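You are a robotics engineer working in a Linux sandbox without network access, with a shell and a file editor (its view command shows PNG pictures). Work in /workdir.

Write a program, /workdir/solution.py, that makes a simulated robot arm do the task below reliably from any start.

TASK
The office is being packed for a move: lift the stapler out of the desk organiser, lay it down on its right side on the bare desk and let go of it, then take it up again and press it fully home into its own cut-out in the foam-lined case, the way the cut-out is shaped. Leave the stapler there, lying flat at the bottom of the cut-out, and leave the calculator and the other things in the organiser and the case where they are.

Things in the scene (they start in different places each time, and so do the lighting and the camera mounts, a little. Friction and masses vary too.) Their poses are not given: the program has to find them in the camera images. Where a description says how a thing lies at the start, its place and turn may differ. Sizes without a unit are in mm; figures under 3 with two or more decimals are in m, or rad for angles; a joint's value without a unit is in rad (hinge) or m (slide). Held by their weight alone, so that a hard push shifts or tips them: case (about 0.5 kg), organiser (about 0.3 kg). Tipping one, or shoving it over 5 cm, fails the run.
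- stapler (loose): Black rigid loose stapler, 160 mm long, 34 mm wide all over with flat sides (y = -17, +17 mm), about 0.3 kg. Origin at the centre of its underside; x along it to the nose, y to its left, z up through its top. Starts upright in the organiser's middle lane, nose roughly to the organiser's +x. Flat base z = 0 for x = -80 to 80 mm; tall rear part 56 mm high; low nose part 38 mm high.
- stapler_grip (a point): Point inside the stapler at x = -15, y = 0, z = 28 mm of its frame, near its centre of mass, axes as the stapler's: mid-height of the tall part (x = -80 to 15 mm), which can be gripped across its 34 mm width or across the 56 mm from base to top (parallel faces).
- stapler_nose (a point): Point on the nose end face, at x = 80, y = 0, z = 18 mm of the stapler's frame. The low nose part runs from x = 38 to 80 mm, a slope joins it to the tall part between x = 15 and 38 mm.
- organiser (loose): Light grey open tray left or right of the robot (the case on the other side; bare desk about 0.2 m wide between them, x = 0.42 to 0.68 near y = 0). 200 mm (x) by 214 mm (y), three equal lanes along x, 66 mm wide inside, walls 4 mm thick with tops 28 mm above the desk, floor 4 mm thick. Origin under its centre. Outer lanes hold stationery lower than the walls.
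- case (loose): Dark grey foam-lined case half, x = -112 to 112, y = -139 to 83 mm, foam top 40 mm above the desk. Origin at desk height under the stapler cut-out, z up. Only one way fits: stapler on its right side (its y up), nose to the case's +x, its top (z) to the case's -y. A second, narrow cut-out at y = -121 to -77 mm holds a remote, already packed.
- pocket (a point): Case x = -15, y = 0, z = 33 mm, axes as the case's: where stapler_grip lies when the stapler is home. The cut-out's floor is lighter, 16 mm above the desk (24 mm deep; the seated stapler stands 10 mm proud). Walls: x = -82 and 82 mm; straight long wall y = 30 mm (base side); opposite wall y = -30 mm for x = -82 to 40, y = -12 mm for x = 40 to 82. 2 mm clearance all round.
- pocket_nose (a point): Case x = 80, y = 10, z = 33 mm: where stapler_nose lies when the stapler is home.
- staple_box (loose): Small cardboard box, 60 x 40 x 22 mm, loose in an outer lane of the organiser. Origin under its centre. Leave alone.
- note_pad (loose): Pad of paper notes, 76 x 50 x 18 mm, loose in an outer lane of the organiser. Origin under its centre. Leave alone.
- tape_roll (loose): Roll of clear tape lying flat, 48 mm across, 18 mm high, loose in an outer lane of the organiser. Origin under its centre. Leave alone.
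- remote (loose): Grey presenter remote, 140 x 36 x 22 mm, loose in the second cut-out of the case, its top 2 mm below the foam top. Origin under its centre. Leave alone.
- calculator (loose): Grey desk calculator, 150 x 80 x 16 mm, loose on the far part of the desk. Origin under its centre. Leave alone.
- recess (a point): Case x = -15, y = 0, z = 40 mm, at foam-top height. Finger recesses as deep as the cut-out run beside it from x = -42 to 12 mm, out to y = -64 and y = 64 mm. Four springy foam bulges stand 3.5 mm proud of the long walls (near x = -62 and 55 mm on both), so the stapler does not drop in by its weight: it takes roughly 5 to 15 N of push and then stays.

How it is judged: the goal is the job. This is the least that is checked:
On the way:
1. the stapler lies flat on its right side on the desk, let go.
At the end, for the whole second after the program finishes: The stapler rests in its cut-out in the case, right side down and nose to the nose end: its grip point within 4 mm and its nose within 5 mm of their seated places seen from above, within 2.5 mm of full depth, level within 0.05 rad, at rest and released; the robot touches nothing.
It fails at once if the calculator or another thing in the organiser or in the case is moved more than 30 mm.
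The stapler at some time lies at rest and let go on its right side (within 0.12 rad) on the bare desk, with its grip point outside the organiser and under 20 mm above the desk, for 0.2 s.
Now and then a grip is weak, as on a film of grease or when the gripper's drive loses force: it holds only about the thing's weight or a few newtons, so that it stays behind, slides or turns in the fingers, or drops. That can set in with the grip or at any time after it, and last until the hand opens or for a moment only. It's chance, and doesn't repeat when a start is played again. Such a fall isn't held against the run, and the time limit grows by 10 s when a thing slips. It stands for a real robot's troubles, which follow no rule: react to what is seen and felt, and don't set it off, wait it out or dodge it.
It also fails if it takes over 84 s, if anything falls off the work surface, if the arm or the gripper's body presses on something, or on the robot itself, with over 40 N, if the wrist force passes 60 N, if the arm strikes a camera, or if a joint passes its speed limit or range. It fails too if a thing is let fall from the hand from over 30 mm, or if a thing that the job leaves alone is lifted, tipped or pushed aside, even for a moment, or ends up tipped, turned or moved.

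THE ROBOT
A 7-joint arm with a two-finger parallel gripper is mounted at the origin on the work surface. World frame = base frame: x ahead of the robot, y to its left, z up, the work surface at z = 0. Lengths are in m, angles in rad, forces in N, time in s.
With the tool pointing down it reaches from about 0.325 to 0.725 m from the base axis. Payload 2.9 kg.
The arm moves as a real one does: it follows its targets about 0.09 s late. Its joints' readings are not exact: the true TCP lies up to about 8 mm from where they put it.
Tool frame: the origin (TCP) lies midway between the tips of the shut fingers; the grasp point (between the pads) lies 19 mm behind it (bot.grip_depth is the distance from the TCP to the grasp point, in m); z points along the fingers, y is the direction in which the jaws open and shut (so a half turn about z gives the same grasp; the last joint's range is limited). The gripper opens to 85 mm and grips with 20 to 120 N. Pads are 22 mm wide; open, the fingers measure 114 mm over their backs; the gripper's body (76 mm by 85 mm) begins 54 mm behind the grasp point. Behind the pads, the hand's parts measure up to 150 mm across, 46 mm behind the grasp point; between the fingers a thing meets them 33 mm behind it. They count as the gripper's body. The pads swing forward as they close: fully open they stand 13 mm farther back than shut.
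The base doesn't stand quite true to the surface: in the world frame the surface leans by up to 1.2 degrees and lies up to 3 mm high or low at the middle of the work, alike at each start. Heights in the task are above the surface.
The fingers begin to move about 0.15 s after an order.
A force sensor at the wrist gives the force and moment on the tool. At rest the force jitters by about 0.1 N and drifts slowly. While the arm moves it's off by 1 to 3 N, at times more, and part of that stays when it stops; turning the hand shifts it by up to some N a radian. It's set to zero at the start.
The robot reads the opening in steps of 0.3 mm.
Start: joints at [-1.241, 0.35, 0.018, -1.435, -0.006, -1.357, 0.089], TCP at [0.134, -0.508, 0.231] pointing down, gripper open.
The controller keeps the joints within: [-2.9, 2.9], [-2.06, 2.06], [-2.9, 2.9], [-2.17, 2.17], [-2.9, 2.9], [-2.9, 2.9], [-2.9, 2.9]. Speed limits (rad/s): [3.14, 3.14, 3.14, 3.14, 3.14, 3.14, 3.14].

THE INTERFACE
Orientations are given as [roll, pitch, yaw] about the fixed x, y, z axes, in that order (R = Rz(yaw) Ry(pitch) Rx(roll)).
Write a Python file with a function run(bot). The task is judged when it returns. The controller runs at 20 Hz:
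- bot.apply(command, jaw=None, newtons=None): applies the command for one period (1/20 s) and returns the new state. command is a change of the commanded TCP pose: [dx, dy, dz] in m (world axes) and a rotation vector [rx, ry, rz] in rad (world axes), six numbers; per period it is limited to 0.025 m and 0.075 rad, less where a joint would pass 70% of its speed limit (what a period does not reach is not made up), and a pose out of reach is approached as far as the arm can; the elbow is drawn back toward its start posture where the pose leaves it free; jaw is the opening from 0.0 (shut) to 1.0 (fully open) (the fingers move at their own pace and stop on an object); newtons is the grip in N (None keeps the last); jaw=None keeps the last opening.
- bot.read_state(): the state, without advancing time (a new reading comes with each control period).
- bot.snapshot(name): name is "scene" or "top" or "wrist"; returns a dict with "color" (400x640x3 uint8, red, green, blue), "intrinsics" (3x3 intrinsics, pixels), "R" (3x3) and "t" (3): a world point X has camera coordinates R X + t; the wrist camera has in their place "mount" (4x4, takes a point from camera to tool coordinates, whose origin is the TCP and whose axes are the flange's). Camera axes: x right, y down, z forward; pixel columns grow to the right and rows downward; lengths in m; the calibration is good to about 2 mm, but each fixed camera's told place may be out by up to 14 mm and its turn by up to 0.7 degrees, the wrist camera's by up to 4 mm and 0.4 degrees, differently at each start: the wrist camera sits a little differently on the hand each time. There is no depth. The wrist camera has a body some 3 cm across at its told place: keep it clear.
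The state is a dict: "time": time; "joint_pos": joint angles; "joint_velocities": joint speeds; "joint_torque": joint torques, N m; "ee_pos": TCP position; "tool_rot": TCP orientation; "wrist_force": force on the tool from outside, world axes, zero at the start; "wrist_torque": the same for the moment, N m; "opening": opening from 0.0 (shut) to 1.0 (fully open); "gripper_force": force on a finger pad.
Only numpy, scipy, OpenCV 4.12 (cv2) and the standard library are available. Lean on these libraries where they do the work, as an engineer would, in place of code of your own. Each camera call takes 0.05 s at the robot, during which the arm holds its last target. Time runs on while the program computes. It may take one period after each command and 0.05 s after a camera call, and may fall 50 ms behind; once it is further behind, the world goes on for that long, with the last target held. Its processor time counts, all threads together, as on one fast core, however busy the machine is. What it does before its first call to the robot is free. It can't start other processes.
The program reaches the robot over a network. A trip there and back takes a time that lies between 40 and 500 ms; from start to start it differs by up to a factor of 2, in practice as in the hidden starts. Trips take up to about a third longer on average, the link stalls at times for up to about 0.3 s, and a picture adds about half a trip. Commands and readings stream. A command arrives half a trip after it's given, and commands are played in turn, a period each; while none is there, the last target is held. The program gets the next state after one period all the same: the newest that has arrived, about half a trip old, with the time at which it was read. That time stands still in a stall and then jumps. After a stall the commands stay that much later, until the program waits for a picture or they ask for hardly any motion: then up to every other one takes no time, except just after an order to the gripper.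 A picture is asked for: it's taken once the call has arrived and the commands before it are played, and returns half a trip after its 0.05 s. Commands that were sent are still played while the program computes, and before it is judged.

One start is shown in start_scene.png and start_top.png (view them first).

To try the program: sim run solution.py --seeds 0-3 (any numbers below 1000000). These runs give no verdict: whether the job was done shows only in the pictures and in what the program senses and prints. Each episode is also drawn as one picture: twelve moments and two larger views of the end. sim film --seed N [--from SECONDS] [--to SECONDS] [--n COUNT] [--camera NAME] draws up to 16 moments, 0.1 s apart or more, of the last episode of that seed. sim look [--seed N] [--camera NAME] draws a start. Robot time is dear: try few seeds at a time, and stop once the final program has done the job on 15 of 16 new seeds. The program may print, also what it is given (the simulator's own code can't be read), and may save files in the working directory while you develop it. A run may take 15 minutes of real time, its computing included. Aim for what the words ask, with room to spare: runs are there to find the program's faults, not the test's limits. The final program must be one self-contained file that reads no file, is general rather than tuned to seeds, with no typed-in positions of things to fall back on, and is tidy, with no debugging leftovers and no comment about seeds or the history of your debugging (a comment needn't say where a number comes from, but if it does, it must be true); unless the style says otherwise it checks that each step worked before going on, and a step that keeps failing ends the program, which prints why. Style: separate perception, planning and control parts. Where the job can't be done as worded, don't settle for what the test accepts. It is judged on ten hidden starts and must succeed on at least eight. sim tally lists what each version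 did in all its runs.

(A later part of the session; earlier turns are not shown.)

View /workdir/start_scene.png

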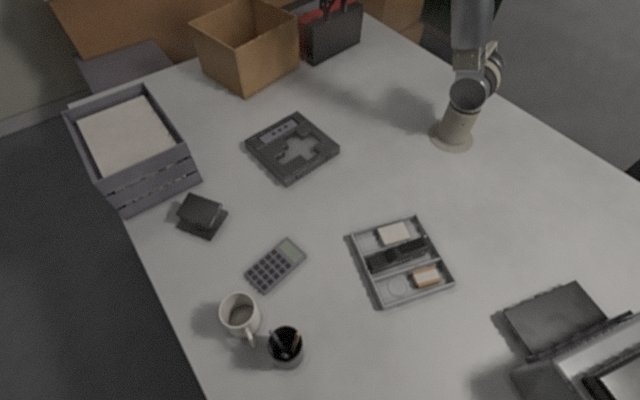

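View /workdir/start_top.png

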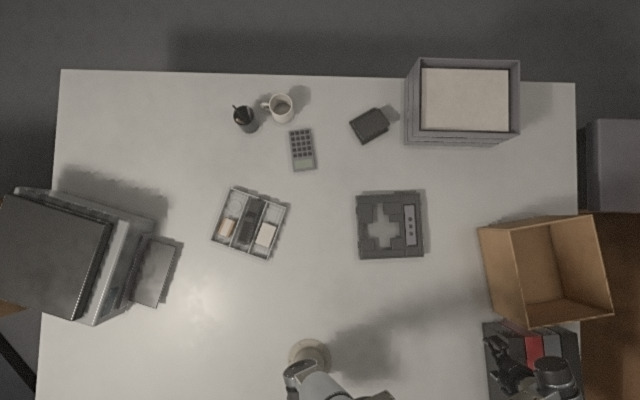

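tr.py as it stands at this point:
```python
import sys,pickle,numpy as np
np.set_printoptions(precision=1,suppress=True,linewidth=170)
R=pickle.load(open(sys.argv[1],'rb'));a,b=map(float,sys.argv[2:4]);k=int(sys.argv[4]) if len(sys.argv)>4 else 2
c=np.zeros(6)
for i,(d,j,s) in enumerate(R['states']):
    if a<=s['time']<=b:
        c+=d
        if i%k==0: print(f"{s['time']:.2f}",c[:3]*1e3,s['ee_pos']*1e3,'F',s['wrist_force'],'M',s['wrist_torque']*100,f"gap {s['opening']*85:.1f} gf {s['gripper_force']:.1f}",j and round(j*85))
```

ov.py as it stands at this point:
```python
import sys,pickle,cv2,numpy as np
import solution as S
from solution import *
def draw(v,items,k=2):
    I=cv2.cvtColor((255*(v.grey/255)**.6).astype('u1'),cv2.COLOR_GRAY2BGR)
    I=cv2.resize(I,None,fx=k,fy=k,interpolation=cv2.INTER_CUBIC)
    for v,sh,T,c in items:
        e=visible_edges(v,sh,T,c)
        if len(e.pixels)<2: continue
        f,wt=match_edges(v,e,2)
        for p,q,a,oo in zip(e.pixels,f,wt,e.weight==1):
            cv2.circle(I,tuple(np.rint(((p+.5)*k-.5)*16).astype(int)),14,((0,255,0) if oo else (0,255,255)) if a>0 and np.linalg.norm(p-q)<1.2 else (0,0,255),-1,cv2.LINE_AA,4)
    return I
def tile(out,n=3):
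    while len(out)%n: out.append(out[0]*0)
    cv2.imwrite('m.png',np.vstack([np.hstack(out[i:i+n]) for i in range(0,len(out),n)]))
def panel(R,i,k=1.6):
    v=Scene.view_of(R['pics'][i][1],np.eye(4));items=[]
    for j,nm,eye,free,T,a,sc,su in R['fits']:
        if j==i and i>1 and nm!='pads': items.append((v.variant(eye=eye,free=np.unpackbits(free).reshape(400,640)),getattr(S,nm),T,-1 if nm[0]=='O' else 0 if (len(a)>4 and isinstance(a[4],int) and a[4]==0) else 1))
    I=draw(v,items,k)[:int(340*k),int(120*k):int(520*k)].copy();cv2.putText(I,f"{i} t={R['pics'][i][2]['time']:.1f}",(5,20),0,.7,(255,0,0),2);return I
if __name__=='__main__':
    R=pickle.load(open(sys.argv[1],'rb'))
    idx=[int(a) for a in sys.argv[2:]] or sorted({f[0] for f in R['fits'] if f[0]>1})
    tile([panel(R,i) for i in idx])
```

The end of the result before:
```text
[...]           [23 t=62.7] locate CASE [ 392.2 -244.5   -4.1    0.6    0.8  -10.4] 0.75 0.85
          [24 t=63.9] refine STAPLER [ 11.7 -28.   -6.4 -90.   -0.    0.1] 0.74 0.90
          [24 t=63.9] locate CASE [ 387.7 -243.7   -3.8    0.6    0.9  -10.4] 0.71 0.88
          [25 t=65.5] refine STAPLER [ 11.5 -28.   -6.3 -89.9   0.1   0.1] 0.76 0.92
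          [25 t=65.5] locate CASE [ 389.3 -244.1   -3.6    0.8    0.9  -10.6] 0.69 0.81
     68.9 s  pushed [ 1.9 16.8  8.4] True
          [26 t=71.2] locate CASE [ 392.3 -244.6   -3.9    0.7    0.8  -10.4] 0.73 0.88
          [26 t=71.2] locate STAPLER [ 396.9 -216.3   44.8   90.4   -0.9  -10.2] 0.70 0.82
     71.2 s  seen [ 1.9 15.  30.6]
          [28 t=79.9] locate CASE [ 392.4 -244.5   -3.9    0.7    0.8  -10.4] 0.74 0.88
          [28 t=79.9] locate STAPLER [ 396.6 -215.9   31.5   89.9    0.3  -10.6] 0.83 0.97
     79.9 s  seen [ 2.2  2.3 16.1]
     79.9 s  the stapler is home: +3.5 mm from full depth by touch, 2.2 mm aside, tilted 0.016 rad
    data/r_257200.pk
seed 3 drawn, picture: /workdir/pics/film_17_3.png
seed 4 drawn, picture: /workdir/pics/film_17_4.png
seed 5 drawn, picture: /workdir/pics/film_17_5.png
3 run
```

```bash
cd /workdir; cat > ov2.py <<'E'
from ov import *
def panel2(R,i,k=1.5):
    v=Scene.view_of(R['pics'][i][1],np.eye(4));items=[];seen=set()
    for j,nm,eye,free,T,a,sc,su in R['fits']:
        if j==i and i>1 and nm not in seen and nm!='pads':
            seen.add(nm);items.append((v.variant(eye=eye,free=np.unpackbits(free).reshape(400,640)),getattr(S,nm),T,-1 if nm[0]=='O' else 0 if nm[0]=='S' else 1))
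    I=draw(v,items,k)[:int(340*k)].copy();cv2.putText(I,f"{i} t={R['pics'][i][2]['time']:.1f}",(5,20),0,.7,(255,0,0),2);return I
out=[]
for a in sys.argv[1:]:
    if a.endswith('pk'): R=pickle.load(open(a,'rb'))
    else: out.append(panel2(R,int(a)))
tile(out,2)
E
python3 ov2.py data/r_257312.pk 8 10 11 19 data/r_257200.pk 10 16
```

View /workdir/m.png

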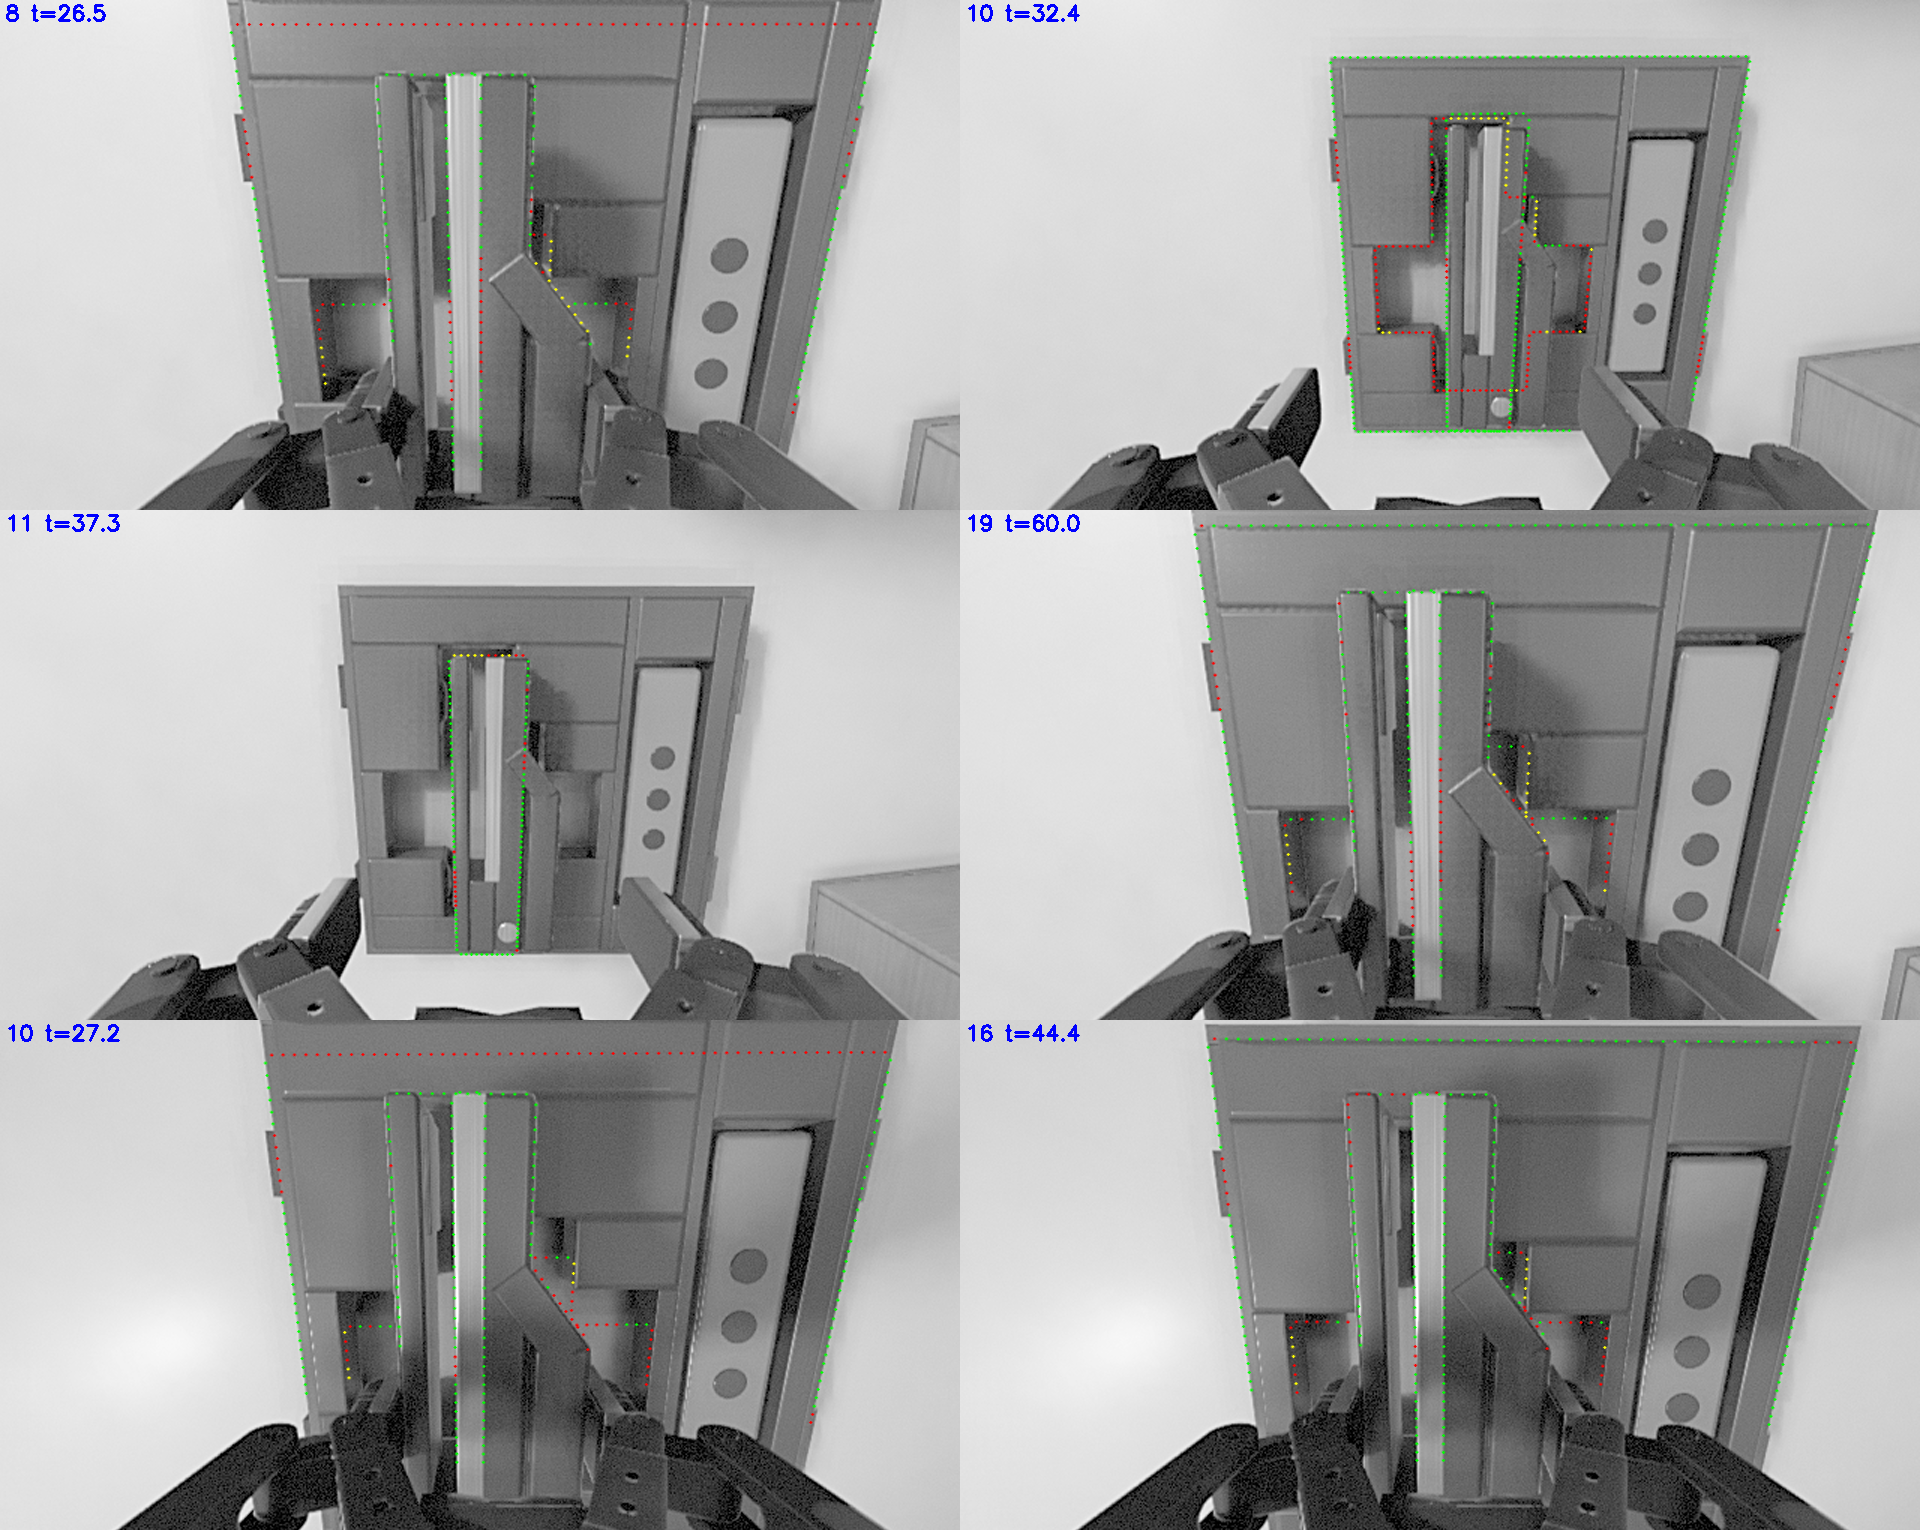

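```bash
cd /workdir; python3 - <<'E'
import pickle,numpy as np
for f in ('257312','257200','256756'):
    R=pickle.load(open(f'data/r_{f}.pk','rb'))
    F=np.array([[s['time'],np.linalg.norm(s['wrist_force'])] for _,_,s in R['states']]);print(f,F[F[:,1].argmax()],sorted(set(F[F[:,1]>30,0].astype(int))))
E
python3 tr.py data/r_257312.pk 38 41 2;echo; python3 tr.py data/r_257312.pk 53.5 56 2; echo;python3 tr.py data/r_256756.pk 27.2 35.3 4; echo; python3 tr.py data/r_256756.pk 38.5 43 3;echo; python3 tr.py data/r_257200.pk 65.5 69.3 2
```

```text
257312 [39.6667     63.87283086] [np.int64(39), np.int64(40)]
257200 [77.5833     32.74860664] [np.int64(77)]
256756 [41.9083     28.73393709] []
38.00 [-0.7 -0.  -3.2] [ 529.2 -334.4  116.1] F [-0.2 -0.1  0.4] M [-0.8  4.1 -0.2] gap 58.1 gf 0.0 58
38.12 [-2.  -0.1 -9.3] [ 527.7 -334.5  108.8] F [-0.3  0.2 -0.4] M [-0.4  4.3 -0.7] gap 58.1 gf 0.0 58
38.22 [ -3.   -0.2 -14. ] [ 526.3 -334.5  102.5] F [-0.1 -0.3  0.3] M [-1.   6.1 -0.6] gap 58.1 gf 0.0 58
38.32 [ -3.5  -0.2 -16.6] [ 525.  -334.6   96.7] F [-0.4  0.1  0.3] M [-0.5  7.   0.2] gap 58.1 gf 0.0 58
38.40 [ -3.7  -0.2 -17.3] [ 524.  -334.8   93.4] F [-0.6  0.  -0.1] M [-0.2  8.1 -0.2] gap 58.1 gf 0.0 58
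38.52 [ -3.6  -0.2 -18.1] [ 523.4 -335.1   91.6] F [-0.4 -0.1  0.5] M [-0.2  8.7  0.2] gap 58.1 gf 0.0 None
38.62 [ -3.3  -0.2 -20.8] [ 523.4 -335.3   91.5] F [-0.1 -0.5  0.6] M [-1.1  8.   0.1] gap 58.1 gf 0.0 None
38.72 [ -2.8  -0.2 -25.8] [ 523.6 -335.5   91.1] F [-0.4 -0.   0.3] M [-0.2  8.  -0. ] gap 58.1 gf 0.0 None
38.81 [ -2.   -0.2 -32.8] [ 524.1 -336.1   90.4] F [-0.3 -0.3  0.4] M [0.5 8.3 0.1] gap 58.1 gf 0.0 None
38.92 [ -1.2  -0.2 -40.3] [ 525.  -336.9   86.8] F [-1.  -0.4  0.6] M [-0.6  7.5 -0.5] gap 58.1 gf 0.0 None
39.02 [ -0.6  -0.2 -46.4] [ 525.  -337.1   78.3] F [-0.2 -0.3  0.4] M [-0.7  8.  -0.2] gap 58.1 gf 0.0 None
39.12 [ -0.1  -0.2 -50.3] [ 525.5 -336.5   69.7] F [-0.3  0.1  0.2] M [0.1 8.2 0. ] gap 58.1 gf 0.0 None
39.21 [  0.   -0.2 -51.9] [ 526.3 -338.6   66.5] F [-2.7  2.7 17. ] M [-14.9  27.   -4.7] gap 58.1 gf 8.0 None
39.30 [  0.1  -0.2 -52.1] [ 527.1 -343.8   65.4] F [ 0.8 -1.7 15.8] M [-82.1 -49.1   6.7] gap 58.1 gf 8.0 0.0
39.42 [  0.1  -0.2 -52.1] [ 527.6 -345.7   64.8] F [-0.1 -1.9 19.7] M [-105.5  -34.8   -1.8] gap 58.1 gf 9.6 0.0
39.52 [  0.1  -0.2 -52.1] [ 527.7 -346.    64.7] F [ 0.2 -2.3 19.4] M [-110.6  -36.9   -1.7] gap 58.1 gf 9.6 0.0
39.61 [  0.1  -0.2 -52.1] [ 527.8 -348.6   67.1] F [-4.6  1.8 39.1] M [-13.8  -6.1  17.8] gap 46.7 gf 42.4 0.0
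39.72 [  0.1  -0.2 -52.1] [ 528.2 -345.6   70.4] F [-16.    7.9  52.4] M [ 35.1 208.   46.1] gap 35.7 gf 98.4 0.0
39.82 [  0.1  -0.2 -52.1] [ 528.2 -345.7   70.4] F [-18.2  11.2  56. ] M [100.2 249.9  52.4] gap 35.7 gf 97.7 0.0
39.92 [  0.1  -0.2 -51.9] [ 528.3 -345.7   70.4] F [-17.9  11.   55.8] M [104.8 244.9  52.3] gap 35.4 gf 97.6 None
40.02 [  0.1  -0.2 -49.8] [ 528.2 -345.7   70.4] F [-18.   10.9  55.7] M [104.6 244.1  52.3] gap 35.4 gf 97.6 None
40.12 [  0.1  -0.2 -45. ] [ 528.2 -345.7   70.4] F [-17.1  10.1  55. ] M [ 89.7 225.1  51.6] gap 35.4 gf 97.5 None
40.22 [  0.1  -0.2 -37.6] [ 528.1 -345.6   70.6] F [-8.8  5.  41.2] M [ 0.2 99.1 46.3] gap 35.4 gf 94.0 None
40.31 [  0.1  -0.2 -30.1] [ 527.9 -345.4   70.9] F [ 1.9 -2.2 24.2] M [-120.3  -76.3   41.8] gap 35.1 gf 89.5 None
40.42 [  0.1  -0.2 -25.3] [ 526.1 -343.8   71.9] F [ 2.2 -4.9  4. ] M [-113.4  -50.8    8.5] gap 34.8 gf 82.0 None
40.52 [  0.1  -0.2 -23.2] [ 522.1 -333.6   71.8] F [-2.6  1.4 -4.6] M [19.7 38.5  1.2] gap 34.8 gf 76.9 None
40.62 [  0.1  -0.2 -23. ] [ 525.8 -330.7   77.8] F [-1.1 -0.3 -2.9] M [ 1.6 10.7 -0.6] gap 34.8 gf 76.8 None
40.72 [  0.1  -0.2 -23. ] [ 528.2 -330.1   82.4] F [ 0.1  0.1 -2.8] M [ 4.1 10.1  0.4] gap 34.8 gf 77.0 None
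40.81 [  0.1  -0.2 -23. ] [ 527.6 -331.9   84. ] F [-0.5  0.  -3.1] M [ 1.1 16.8 -0.1] gap 34.8 gf 77.0 None

53.53 [ 0.3 -0.5 -2.7] [ 526.5 -344.    91.8] F [-0.4 -0.9  0.6] M [-16.5  -3.8   0.9] gap 80.0 gf 0.0 80
53.64 [ 0.8 -1.3 -6.8] [ 527.9 -344.8   84. ] F [ 0.4 -0.   0.8] M [-15.7 -10.4  -1.1] gap 80.0 gf 0.0 80
53.74 [ 1.1 -1.8 -9.1] [ 528.4 -346.    78. ] F [ 0.2 -0.6  0.4] M [-19.1 -10.7   0.5] gap 80.0 gf 0.0 80
53.84 [ 1.2 -1.9 -9.7] [ 528.9 -346.5   74. ] F [-0.1 -0.3 -0.1] M [-21.  -12.    0.7] gap 80.0 gf 0.0 80
53.94 [  1.1  -1.8 -10. ] [ 529.4 -346.3   72.5] F [ 0.  -0.2  0.4] M [-20.3 -11.7   0. ] gap 80.0 gf 0.0 None
54.04 [  0.9  -1.4 -11.2] [ 530.  -345.8   72.7] F [-0.4  0.   0.2] M [-19.8 -11.7   0. ] gap 80.0 gf 0.0 None
54.14 [  0.5  -0.8 -13.3] [ 530.4 -345.3   72.8] F [-0.3 -0.1  0.6] M [-19.3 -10.9  -0.6] gap 80.0 gf 0.0 None
54.24 [ -0.1   0.2 -16.3] [ 530.3 -345.5   72.8] F [-0.3 -0.2  0.9] M [-19.3 -11.1   1.3] gap 80.0 gf 0.0 None
54.33 [ -0.9   1.4 -20.2] [ 530.2 -345.5   70.9] F [0.1 0.3 1. ] M [-20.3 -11.2   0.8] gap 80.0 gf 0.0 None
54.44 [ -1.8   2.8 -24.5] [ 529.3 -343.9   66.4] F [ 0.1 -0.   0.1] M [-19.5 -11.3   0.4] gap 80.0 gf 0.0 None
54.54 [ -2.6   4.1 -28.7] [ 528.2 -342.3   61.6] F [-0.3 -0.1  0.1] M [-18.9 -11.1   0.7] gap 80.0 gf 0.0 None
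54.64 [ -3.4   5.4 -32.9] [ 527.1 -340.9   56.7] F [-0.3  0.3  0.5] M [-18.2 -11.8  -0.1] gap 80.0 gf 0.0 None
54.74 [ -4.2   6.6 -36.8] [ 525.5 -340.4   52.1] F [0.1 0.1 0.3] M [-20.8 -10.9   0.2] gap 80.0 gf 0.0 None
54.84 [ -4.8   7.6 -39.9] [ 524.  -339.7   47.7] F [-0.1 -0.2  0.9] M [-19.3 -11.1  -0.1] gap 80.0 gf 0.0 None
54.93 [ -5.3   8.2 -42. ] [ 523.1 -338.7   44.1] F [-0.  -0.4  0.6] M [-20.2 -11.6   0.9] gap 80.0 gf 0.0 None
55.04 [ -5.5   8.6 -43.1] [ 522.6 -337.4   41. ] F [-0.4 -0.2  0.2] M [-19.9 -11.1   0.6] gap 80.0 gf 0.0 None
55.14 [ -5.6   8.7 -43.5] [ 522.6 -336.6   39.9] F [-0.2  0.1  0.4] M [-20.1 -11.5   0.3] gap 80.0 gf 0.0 None
55.24 [ -5.6   8.7 -43.5] [ 522.8 -336.    39.4] F [-0.2  0.1  0.4] M [-19.2 -12.3   0.5] gap 80.0 gf 0.0 0.0
55.34 [ -5.6   8.7 -43.5] [ 522.9 -335.9   39.4] F [0.1 0.  0.5] M [-20.1 -11.1   0.2] gap 80.0 gf 0.0 0.0
55.44 [ -5.6   8.7 -43.5] [ 522.8 -336.    39.6] F [-0.4  0.   0.6] M [-19.3 -11.1  -0.2] gap 75.4 gf 0.0 0.0
55.54 [ -5.6   8.7 -43.5] [ 522.9 -335.9   39.6] F [0.  0.  0.5] M [-19.1 -11.4   0. ] gap 61.5 gf 0.0 0.0
55.64 [ -5.6   8.7 -43.5] [ 523.  -336.4   40.1] F [-0.4 -1.2  3.3] M [-25.4 -11.    9.8] gap 54.7 gf 75.2 0.0
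55.74 [ -5.6   8.7 -43.5] [ 523.  -336.4   40.1] F [-0.6 -0.9  2.4] M [-26.6  -8.6  12.4] gap 54.7 gf 75.2 0.0
55.83 [ -5.6   8.7 -42.3] [ 523.  -336.3   40.1] F [-0.8 -0.9  2.5] M [-26.5  -7.3  16.5] gap 54.7 gf 75.2 None
55.94 [ -5.6   8.7 -38. ] [ 522.9 -336.3   40.1] F [-0.8 -1.1  2.5] M [-27.9  -5.6  21.8] gap 54.7 gf 75.2 None

27.36 [-0.6  1.4 -3. ] [526.1 267.8  51.6] F [ 0.3 -0.4 -2.2] M [-2.3 -2.1  0.6] gap 54.7 gf 77.1 None
27.57 [-0.7  1.4 -3.9] [526.6 268.3  50.8] F [ 0.1 -0.5 -2.4] M [-2.4 -0.2  0.9] gap 54.7 gf 77.1 None
27.77 [-0.8  1.5 -4.4] [526.6 268.8  50.4] F [ 0.2 -0.5 -2.3] M [-1.9 -1.5 -0.3] gap 54.7 gf 77.1 None
27.97 [-0.9  1.5 -5.8] [525.8 269.2  48.6] F [ 0.1 -0.2 -2. ] M [-1.6 -0.8  0.9] gap 54.7 gf 77.1 None
28.17 [-1.   1.4 -8.2] [525.3 269.3  45.9] F [ 0.2 -0.3 -2.6] M [-2.6 -1.5  0.5] gap 54.7 gf 77.1 None
28.37 [ -1.    1.3 -11.1] [525.  269.6  43.1] F [ 0.4 -0.7 -2.4] M [-2.9 -1.5  0.3] gap 54.7 gf 77.1 None
28.57 [ -0.8   1.2 -14.1] [524.9 269.8  40.1] F [ 0.1 -0.5 -2.1] M [-3.2 -1.7  0.1] gap 54.7 gf 77.1 None
28.77 [ -0.7   1.  -17. ] [524.8 270.   37.2] F [ 0.3 -0.4 -2.2] M [-1.1 -0.8  0.7] gap 54.7 gf 77.1 None
28.97 [ -0.6   0.8 -19.9] [525.2 269.2  34.3] F [ 0.2 -0.4 -2.2] M [-2.3 -0.7  0.3] gap 54.7 gf 77.1 None
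29.17 [ -0.7   0.8 -22.3] [526.  269.8  32.3] F [-0.2  1.2  3.6] M [22.9  6.6 -3. ] gap 54.7 gf 77.6 None
29.37 [ -0.7   0.8 -23.3] [526.1 269.6  31.5] F [-0.5  1.   9.4] M [27.6 15.9 -0.1] gap 54.7 gf 78.4 None
29.57 [ -0.7   0.8 -24.1] [526.2 269.5  30.7] F [-0.9  1.2  8.9] M [25.6 13.2  0.5] gap 54.7 gf 78.4 None
29.77 [ -0.8   0.8 -24.9] [526.3 269.4  29.9] F [-0.7  0.9  9. ] M [25.1  9.6  0.7] gap 54.7 gf 78.5 None
29.97 [ -0.8   0.8 -25.8] [526.4 269.4  28.9] F [-0.5  0.7  8.1] M [24.4  4.7  1.2] gap 54.7 gf 78.5 None
30.17 [ -0.8   0.8 -26.8] [526.5 269.3  27.7] F [-0.3  0.6  6.8] M [20.1  2.6  0.7] gap 54.7 gf 78.5 None
30.35 [ -0.8   0.8 -28.3] [526.6 269.3  26.4] F [-0.   0.7  5.8] M [17.8  2.4  1.2] gap 54.7 gf 78.4 None
30.57 [ -0.8   0.8 -29.8] [526.7 269.2  24.8] F [0.4 0.7 5.5] M [16.7 -2.5  0.2] gap 54.7 gf 78.4 None
30.77 [ -0.9   0.8 -31.3] [526.7 269.2  23.3] F [0.7 0.6 5.7] M [17.5 -4.6 -0.3] gap 54.7 gf 78.3 None
30.97 [ -0.9   0.9 -32.7] [526.7 269.2  21.9] F [0.4 0.8 5.5] M [16.  -6.1  1. ] gap 54.7 gf 78.3 None
31.16 [ -0.9   0.9 -34.1] [526.7 269.2  20.5] F [0.8 0.4 5.5] M [15.9 -7.7  0.4] gap 54.7 gf 78.3 None
31.37 [ -1.    0.9 -35.6] [526.8 269.1  19. ] F [0.3 0.5 6. ] M [15.8 -7.8  0.6] gap 54.7 gf 78.3 None
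31.56 [ -1.    0.9 -37. ] [526.7 269.2  17.6] F [-0.   0.3  6. ] M [14.3 -9.1  1.1] gap 54.7 gf 78.3 None
31.77 [ -1.    0.9 -38.4] [526.8 269.1  16.2] F [0.6 0.6 6. ] M [14.7 -9.8  1.1] gap 54.7 gf 78.3 None
31.97 [ -1.    0.9 -39.5] [526.8 269.1  15.5] F [ 0.4  0.3 10.3] M [ 8.2 16.1  0.1] gap 54.7 gf 78.7 None
32.17 [ -1.    0.9 -39.5] [526.9 269.1  15.4] F [ 0.3  0.8 13.2] M [ 8.5 18.6  1.5] gap 54.7 gf 79.0 None
32.37 [ -1.    0.9 -39.7] [526.8 269.1  15.4] F [ 0.3  0.7 13.2] M [ 9.  19.3  1.2] gap 54.7 gf 79.0 None
32.57 [ -1.    0.9 -39.9] [526.8 269.1  15.4] F [-0.1  1.2 13. ] M [15.7 26.   0.3] gap 54.7 gf 79.0 None
32.77 [ -1.    0.9 -40.1] [526.8 269.1  15.4] F [ 0.2  0.5 13.2] M [ 3.1 26.5  0.4] gap 54.7 gf 79.0 None
32.97 [ -1.    0.9 -40.3] [526.9 269.1  15.4] F [-0.8  0.7 15.9] M [ 1.6 43.4  2. ] gap 54.7 gf 79.3 None
33.17 [ -1.    0.9 -40.5] [526.8 269.1  15.4] F [-1.   1.1 17.1] M [-2.  51.8  0.6] gap 54.7 gf 79.5 None
33.37 [ -1.    0.9 -40.7] [526.8 269.1  15.4] F [-1.   0.8 18.1] M [-3.1 55.3  0.9] gap 54.7 gf 79.6 None
33.57 [ -1.1   0.9 -40.9] [526.8 269.1  15.4] F [-1.3  0.8 18.9] M [-4.5 59.6  1.6] gap 54.7 gf 79.7 None
33.76 [ -1.1   0.9 -41.1] [526.8 269.1  15.3] F [-1.8  0.7 19.7] M [-6.2 64.1  1.9] gap 54.7 gf 79.8 None
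33.84 [ -1.1   0.9 -41.3] [526.8 269.1  15.4] F [-2.1  0.6 20.2] M [-11.1  74.9   1.7] gap 54.7 gf 79.9 None
34.17 [ -1.1   0.9 -41.4] [526.9 269.1  15.3] F [-2.1  0.8 20.3] M [-11.9  75.5   1. ] gap 54.7 gf 79.9 None
34.37 [ -1.1   0.9 -41.6] [526.9 269.1  15.4] F [-2.7  0.3 20.6] M [-17.8  85.8   2.1] gap 54.7 gf 80.0 None
34.56 [ -1.1   0.9 -41.8] [526.8 269.1  15.3] F [-3.3  0.3 23.2] M [-22.3  97.2   1.1] gap 54.7 gf 80.2 None
34.77 [ -1.    0.9 -36.9] [526.8 269.1  15.3] F [-3.6  0.1 24.4] M [-32.1 108.8   1.4] gap 54.7 gf 80.3 None
34.97 [ -0.9   0.9 -35.3] [526.8 269.1  15.3] F [ 0.8  1.4 18.7] M [11.4 18.6  0.8] gap 54.7 gf 80.1 70
35.17 [ -0.9   0.9 -35.3] [524.9 267.4  14.3] F [-0.5 -1.2  2.3] M [-7.5  2.9  0.6] gap 67.7 gf 0.0 70

38.62 [0. 0. 0.] [532.7 266.1  54.6] F [ 0.3 -0.8  0.3] M [-2.6 -1.9  0.4] gap 0.0 gf 0.0 None
38.95 [-0.  -0.2 -2. ] [532.8 266.1  53.8] F [ 0.3 -0.3  0.4] M [-2.4 -0.7  0.7] gap 0.0 gf 0.0 None
39.11 [-0.  -0.1 -3.7] [532.8 266.1  52.5] F [ 0.5 -0.4  0.6] M [-1.  -0.8  0.1] gap 0.0 gf 0.0 None
39.26 [-0.  -0.1 -6.4] [532.6 266.   50.2] F [ 0.4 -0.3  0.5] M [-2.1 -0.5  0.2] gap 0.0 gf 0.0 None
39.41 [-0.  -0.2 -8.4] [532.6 266.1  47.9] F [ 0.2 -0.6  0.5] M [-1.7 -1.   0.3] gap 0.0 gf 0.0 None
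39.56 [ -0.   -0.1 -10.6] [532.8 266.   46. ] F [ 0.5 -0.3  0.6] M [-2.9 -1.7 -0.2] gap 0.0 gf 0.0 None
39.71 [ -0.   -0.1 -11.5] [532.9 266.1  45.6] F [-3.7 -0.8 13.4] M [-11.2  85.1   1.1] gap 0.0 gf 6.5 None
39.86 [ -0.   -0.1 -11.6] [532.9 266.1  45.5] F [-5.4 -1.2 19. ] M [-20.7 117.5   1.4] gap 0.0 gf 9.2 None
40.01 [ -0.   -0.1 -11.7] [532.9 266.2  45.5] F [-5.6 -1.5 19.7] M [-24.6 121.9   1. ] gap 0.0 gf 9.6 None
40.16 [ -0.   -0.1 -11.8] [532.9 266.1  45.5] F [-5.6 -1.5 19.7] M [-26.4 123.3   2. ] gap 0.0 gf 9.7 None
40.19 [ -0.   -0.1 -11.9] [532.9 266.2  45.5] F [-5.8 -1.8 19.7] M [-27.6 123.2   1.1] gap 0.0 gf 9.7 None
40.46 [ -0.   -0.1 -12.1] [532.9 266.1  45.5] F [-6.1 -1.7 20.4] M [-28.1 130.6   1.3] gap 0.0 gf 10.1 None
40.61 [ -0.   -0.1 -12.2] [532.9 266.1  45.5] F [-6.1 -2.  21.2] M [-28.2 132.6   1.9] gap 0.0 gf 10.3 None
40.76 [ -0.   -0.1 -12.4] [532.9 266.1  45.5] F [-6.2 -1.8 21.6] M [-30.  135.3   0.8] gap 0.0 gf 10.5 None
40.89 [ -0.   -0.1 -12.5] [532.9 266.2  45.5] F [-6.7 -1.7 21.8] M [-31.  140.    1.6] gap 0.0 gf 10.7 None
41.06 [ -0.   -0.1 -12.6] [532.9 266.1  45.5] F [-6.6 -1.7 22.4] M [-31.7 144.2   1.5] gap 0.0 gf 11.0 None
41.21 [ -0.   -0.1 -12.8] [532.9 266.1  45.5] F [-6.9 -1.9 23. ] M [-33.  147.3   2.1] gap 0.0 gf 11.2 None
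41.35 [ -0.   -0.1 -13. ] [532.9 266.1  45.5] F [-7.1 -2.3 23.3] M [-35.1 150.8   0.8] gap 0.0 gf 11.4 None
41.51 [ -0.   -0.1 -13.1] [532.9 266.1  45.5] F [-7.3 -2.  23.9] M [-36.  156.2   1.9] gap 0.0 gf 11.7 None
41.66 [ -0.1  -0.1 -13.3] [532.9 266.1  45.4] F [-7.9 -2.4 26.9] M [-36.8 169.8   2. ] gap 0.0 gf 13.1 None
41.80 [ 0.  -0.2 -8.8] [532.9 266.1  45.4] F [-7.9 -2.5 27.2] M [-37.6 172.6   2.1] gap 0.0 gf 13.4 None
41.95 [ 0.  -0.2 -6.2] [532.9 266.1  45.4] F [-7.6 -2.1 26.9] M [-33.7 163.    1.4] gap 0.0 gf 13.2 None
42.10 [ 0.  -0.2  1.5] [532.8 266.1  45.5] F [-1.5  0.6 21.1] M [16.4 41.2  0.5] gap 0.0 gf 10.5 None
42.26 [ 0.  -0.2 15.4] [530.9 264.8  46. ] F [ 0.4 -0.7 -0.3] M [-1.3 -1.6  1.2] gap -0.0 gf 0.0 None
42.41 [ 0.  -0.2 25.7] [530.4 263.8  59.5] F [ 0.4 -0.1  0.1] M [-1.2 -2.5  0.6] gap 0.0 gf 0.0 None
42.55 [ 0.  -0.2 28.5] [532.1 265.3  74.2] F [ 0.4 -0.3  0.5] M [-1.6 -2.3  0.7] gap 0.0 gf 0.0 None
42.71 [-0.2 -0.1 28.7] [532.5 265.8  80.9] F [ 0.6 -0.6  0.6] M [-2.6 -1.   0.4] gap 0.0 gf 0.0 85
42.86 [-1.1  0.2 29.4] [532.3 265.8  81.8] F [ 0.8 -0.4  0.1] M [-2.1 -1.3  1.3] gap 4.6 gf 0.0 85

65.56 [ 1.8 -1.1 -1. ] [ 377.1 -241.9   58.8] F [-0.3 -0.7 -2.7] M [-3.4  1.8  2.2] gap 54.4 gf 76.0 None
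65.67 [ 1.8 -1.1 -3. ] [ 377.1 -241.9   58.8] F [-0.4 -0.8 -2.7] M [-4.1  2.   2.2] gap 54.4 gf 76.0 None
65.76 [ 1.8 -1.1 -3.4] [ 377.  -242.1   58.3] F [-0.2 -0.8 -2.8] M [-6.7  0.9  2.5] gap 54.4 gf 76.0 None
65.86 [ 2.1 -1.2 -4.6] [ 377.  -242.3   57. ] F [-0.6 -0.6 -3. ] M [-4.2  2.3  2.2] gap 54.4 gf 76.0 None
65.96 [ 2.3 -1.2 -5.6] [ 377.4 -242.9   56.1] F [-0.5 -0.6 -2.3] M [-2.6  2.3  2.5] gap 54.4 gf 76.0 None
66.07 [ 2.4 -1.2 -6.8] [ 378.  -243.5   54.5] F [-0.6 -0.5 -3.1] M [-5.3  3.1  2.5] gap 54.4 gf 76.0 None
66.17 [ 2.6 -1.1 -8.3] [ 378.6 -243.6   53.2] F [-0.7 -0.7 -2.5] M [-4.6  1.6  3.1] gap 54.4 gf 76.0 None
66.26 [ 2.6 -1.  -9.4] [ 379.3 -243.7   51.9] F [-0.5 -0.6 -3.1] M [-5.   2.   3.1] gap 54.4 gf 76.0 None
66.35 [  2.4  -0.8 -11. ] [ 379.9 -243.8   50.8] F [-0.6 -0.9 -3. ] M [-4.6  1.6  2.4] gap 54.4 gf 76.0 None
66.46 [  2.3  -0.7 -11.8] [ 380.5 -244.2   49.8] F [-1.  -0.5 -2.6] M [-3.8  2.8  2.8] gap 54.4 gf 76.0 None
66.55 [  2.   -0.5 -12.8] [ 381.1 -244.4   49.1] F [-0.7 -1.  -2.7] M [-4.1  2.9  2.6] gap 54.4 gf 76.0 None
66.67 [  1.9  -0.4 -13.3] [ 381.2 -244.5   48.1] F [-0.2 -1.  -2.7] M [-6.   0.7  2.8] gap 54.4 gf 76.0 None
66.75 [  1.6  -0.1 -14.5] [ 380.2 -243.7   46.9] F [-0.4 -0.2 -3. ] M [-3.6  2.3  2.3] gap 54.4 gf 76.0 None
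66.86 [  1.3   0.  -15.9] [ 379.5 -243.2   45.7] F [-0.7 -0.8 -2.9] M [-4.5  2.7  1.9] gap 54.4 gf 76.0 None
66.97 [  1.2   0.1 -17. ] [ 379.  -243.    44.4] F [ 0.2 -0.7  0.3] M [-4.8 15.4  1.8] gap 54.4 gf 76.5 None
67.06 [  1.2   0.1 -17.9] [ 379.1 -243.    43.9] F [ 1.  -0.9  5.1] M [-8.5 29.   2.7] gap 54.4 gf 77.1 None
67.16 [  1.2   0.1 -18.5] [ 379.2 -242.7   43.3] F [ 1.2 -1.1 10.2] M [-11.9  57.6   3.1] gap 54.4 gf 77.7 None
67.26 [  1.2   0.1 -19. ] [ 379.2 -243.    43. ] F [ 0.8 -0.9 11.1] M [-3.2 73.2 -4.6] gap 54.4 gf 77.7 None
67.37 [  1.2   0.1 -19.5] [ 379.5 -242.2   42.3] F [ 0.7 -1.1 10.2] M [-17.1  74.9   3.5] gap 54.4 gf 77.7 None
67.47 [  1.2   0.1 -19.9] [ 379.7 -242.4   41.8] F [ 1.3 -1.2  7.4] M [-12.9  44.2   2.8] gap 54.4 gf 77.6 None
67.57 [  1.2   0.1 -20.5] [ 379.8 -242.4   41.5] F [ 1.8 -1.2  7.6] M [-9.5 55.8  2. ] gap 54.4 gf 77.5 None
67.66 [  1.2   0.1 -20.9] [ 379.9 -242.3   41.1] F [ 1.  -0.6 12.5] M [-5.1 57.9  2.1] gap 54.7 gf 78.2 None
67.75 [  1.2   0.1 -21.1] [ 379.9 -242.4   41. ] F [ 0.2 -0.3 15. ] M [ 6.4 68.1  2.4] gap 54.7 gf 78.4 None
67.87 [  1.2   0.1 -21.2] [ 380.  -242.4   40.9] F [-0.3  0.3 17.3] M [16.  84.4  2.1] gap 54.7 gf 78.7 None
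67.95 [  1.2   0.1 -21.2] [ 380.  -242.4   40.9] F [-0.5  0.1 18.1] M [17.6 87.6  1.8] gap 54.7 gf 78.7 None
68.06 [  1.2   0.1 -21.3] [ 380.  -242.4   40.9] F [-0.6  0.4 18.7] M [19.9 91.3  1.5] gap 54.7 gf 78.7 None
68.17 [  1.2   0.1 -21.4] [ 380.  -242.4   40.9] F [-0.9  0.4 18.9] M [21.6 93.8  1.4] gap 54.7 gf 78.8 None
68.27 [  1.2   0.1 -21.5] [ 380.  -242.4   40.8] F [-0.8  0.4 19.5] M [23.9 97.6  1.8] gap 54.7 gf 78.8 None
68.37 [  1.2   0.1 -21.7] [ 380.  -242.4   40.8] F [-1.   0.4 19.8] M [ 25.3 102.6   1.3] gap 54.7 gf 78.9 None
68.45 [  1.2   0.1 -21.8] [ 380.  -242.4   40.7] F [-1.   0.5 20.7] M [ 28.3 106.9   2.7] gap 54.7 gf 79.0 None
68.55 [  1.2   0.2 -22. ] [ 380.  -242.4   40.7] F [-1.2  0.6 21.3] M [ 29.5 112.4   3. ] gap 54.7 gf 79.1 None
68.67 [  1.2   0.2 -22.1] [ 380.  -242.4   40.6] F [-1.4  0.6 22.5] M [ 31.  119.4   2.2] gap 54.7 gf 79.1 None
68.76 [  1.2   0.1 -20.9] [ 380.1 -242.5   40.5] F [-1.2  0.6 20.5] M [27.1 96.   1.5] gap 54.7 gf 79.1 None
68.87 [  1.2   0.1 -18.4] [ 380.2 -242.5   40.2] F [-0.4  0.1 19. ] M [17.8 83.5  3. ] gap 54.7 gf 79.1 None
68.91 [  1.2   0.1 -17.1] [ 380.2 -242.5   40.2] F [-0.6 -0.  19.1] M [17.  85.   3.4] gap 54.7 gf 79.1 70
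69.07 [  1.2   0.1 -17.1] [ 380.2 -242.4   40.2] F [ 1.9 -1.4 14.1] M [-15.8  38.5   3.7] gap 54.7 gf 78.7 70
69.17 [  1.2   0.1 -17.1] [ 380.2 -242.4   40.3] F [ 2.2 -1.7 14.2] M [-18.6  34.4   4.3] gap 54.7 gf 78.6 70
69.27 [  1.2   0.1 -17.1] [ 379.9 -241.7   39.8] F [-1.  -2.9  1.8] M [-20.7   5.8   2.8] gap 56.9 gf 0.0 70
```

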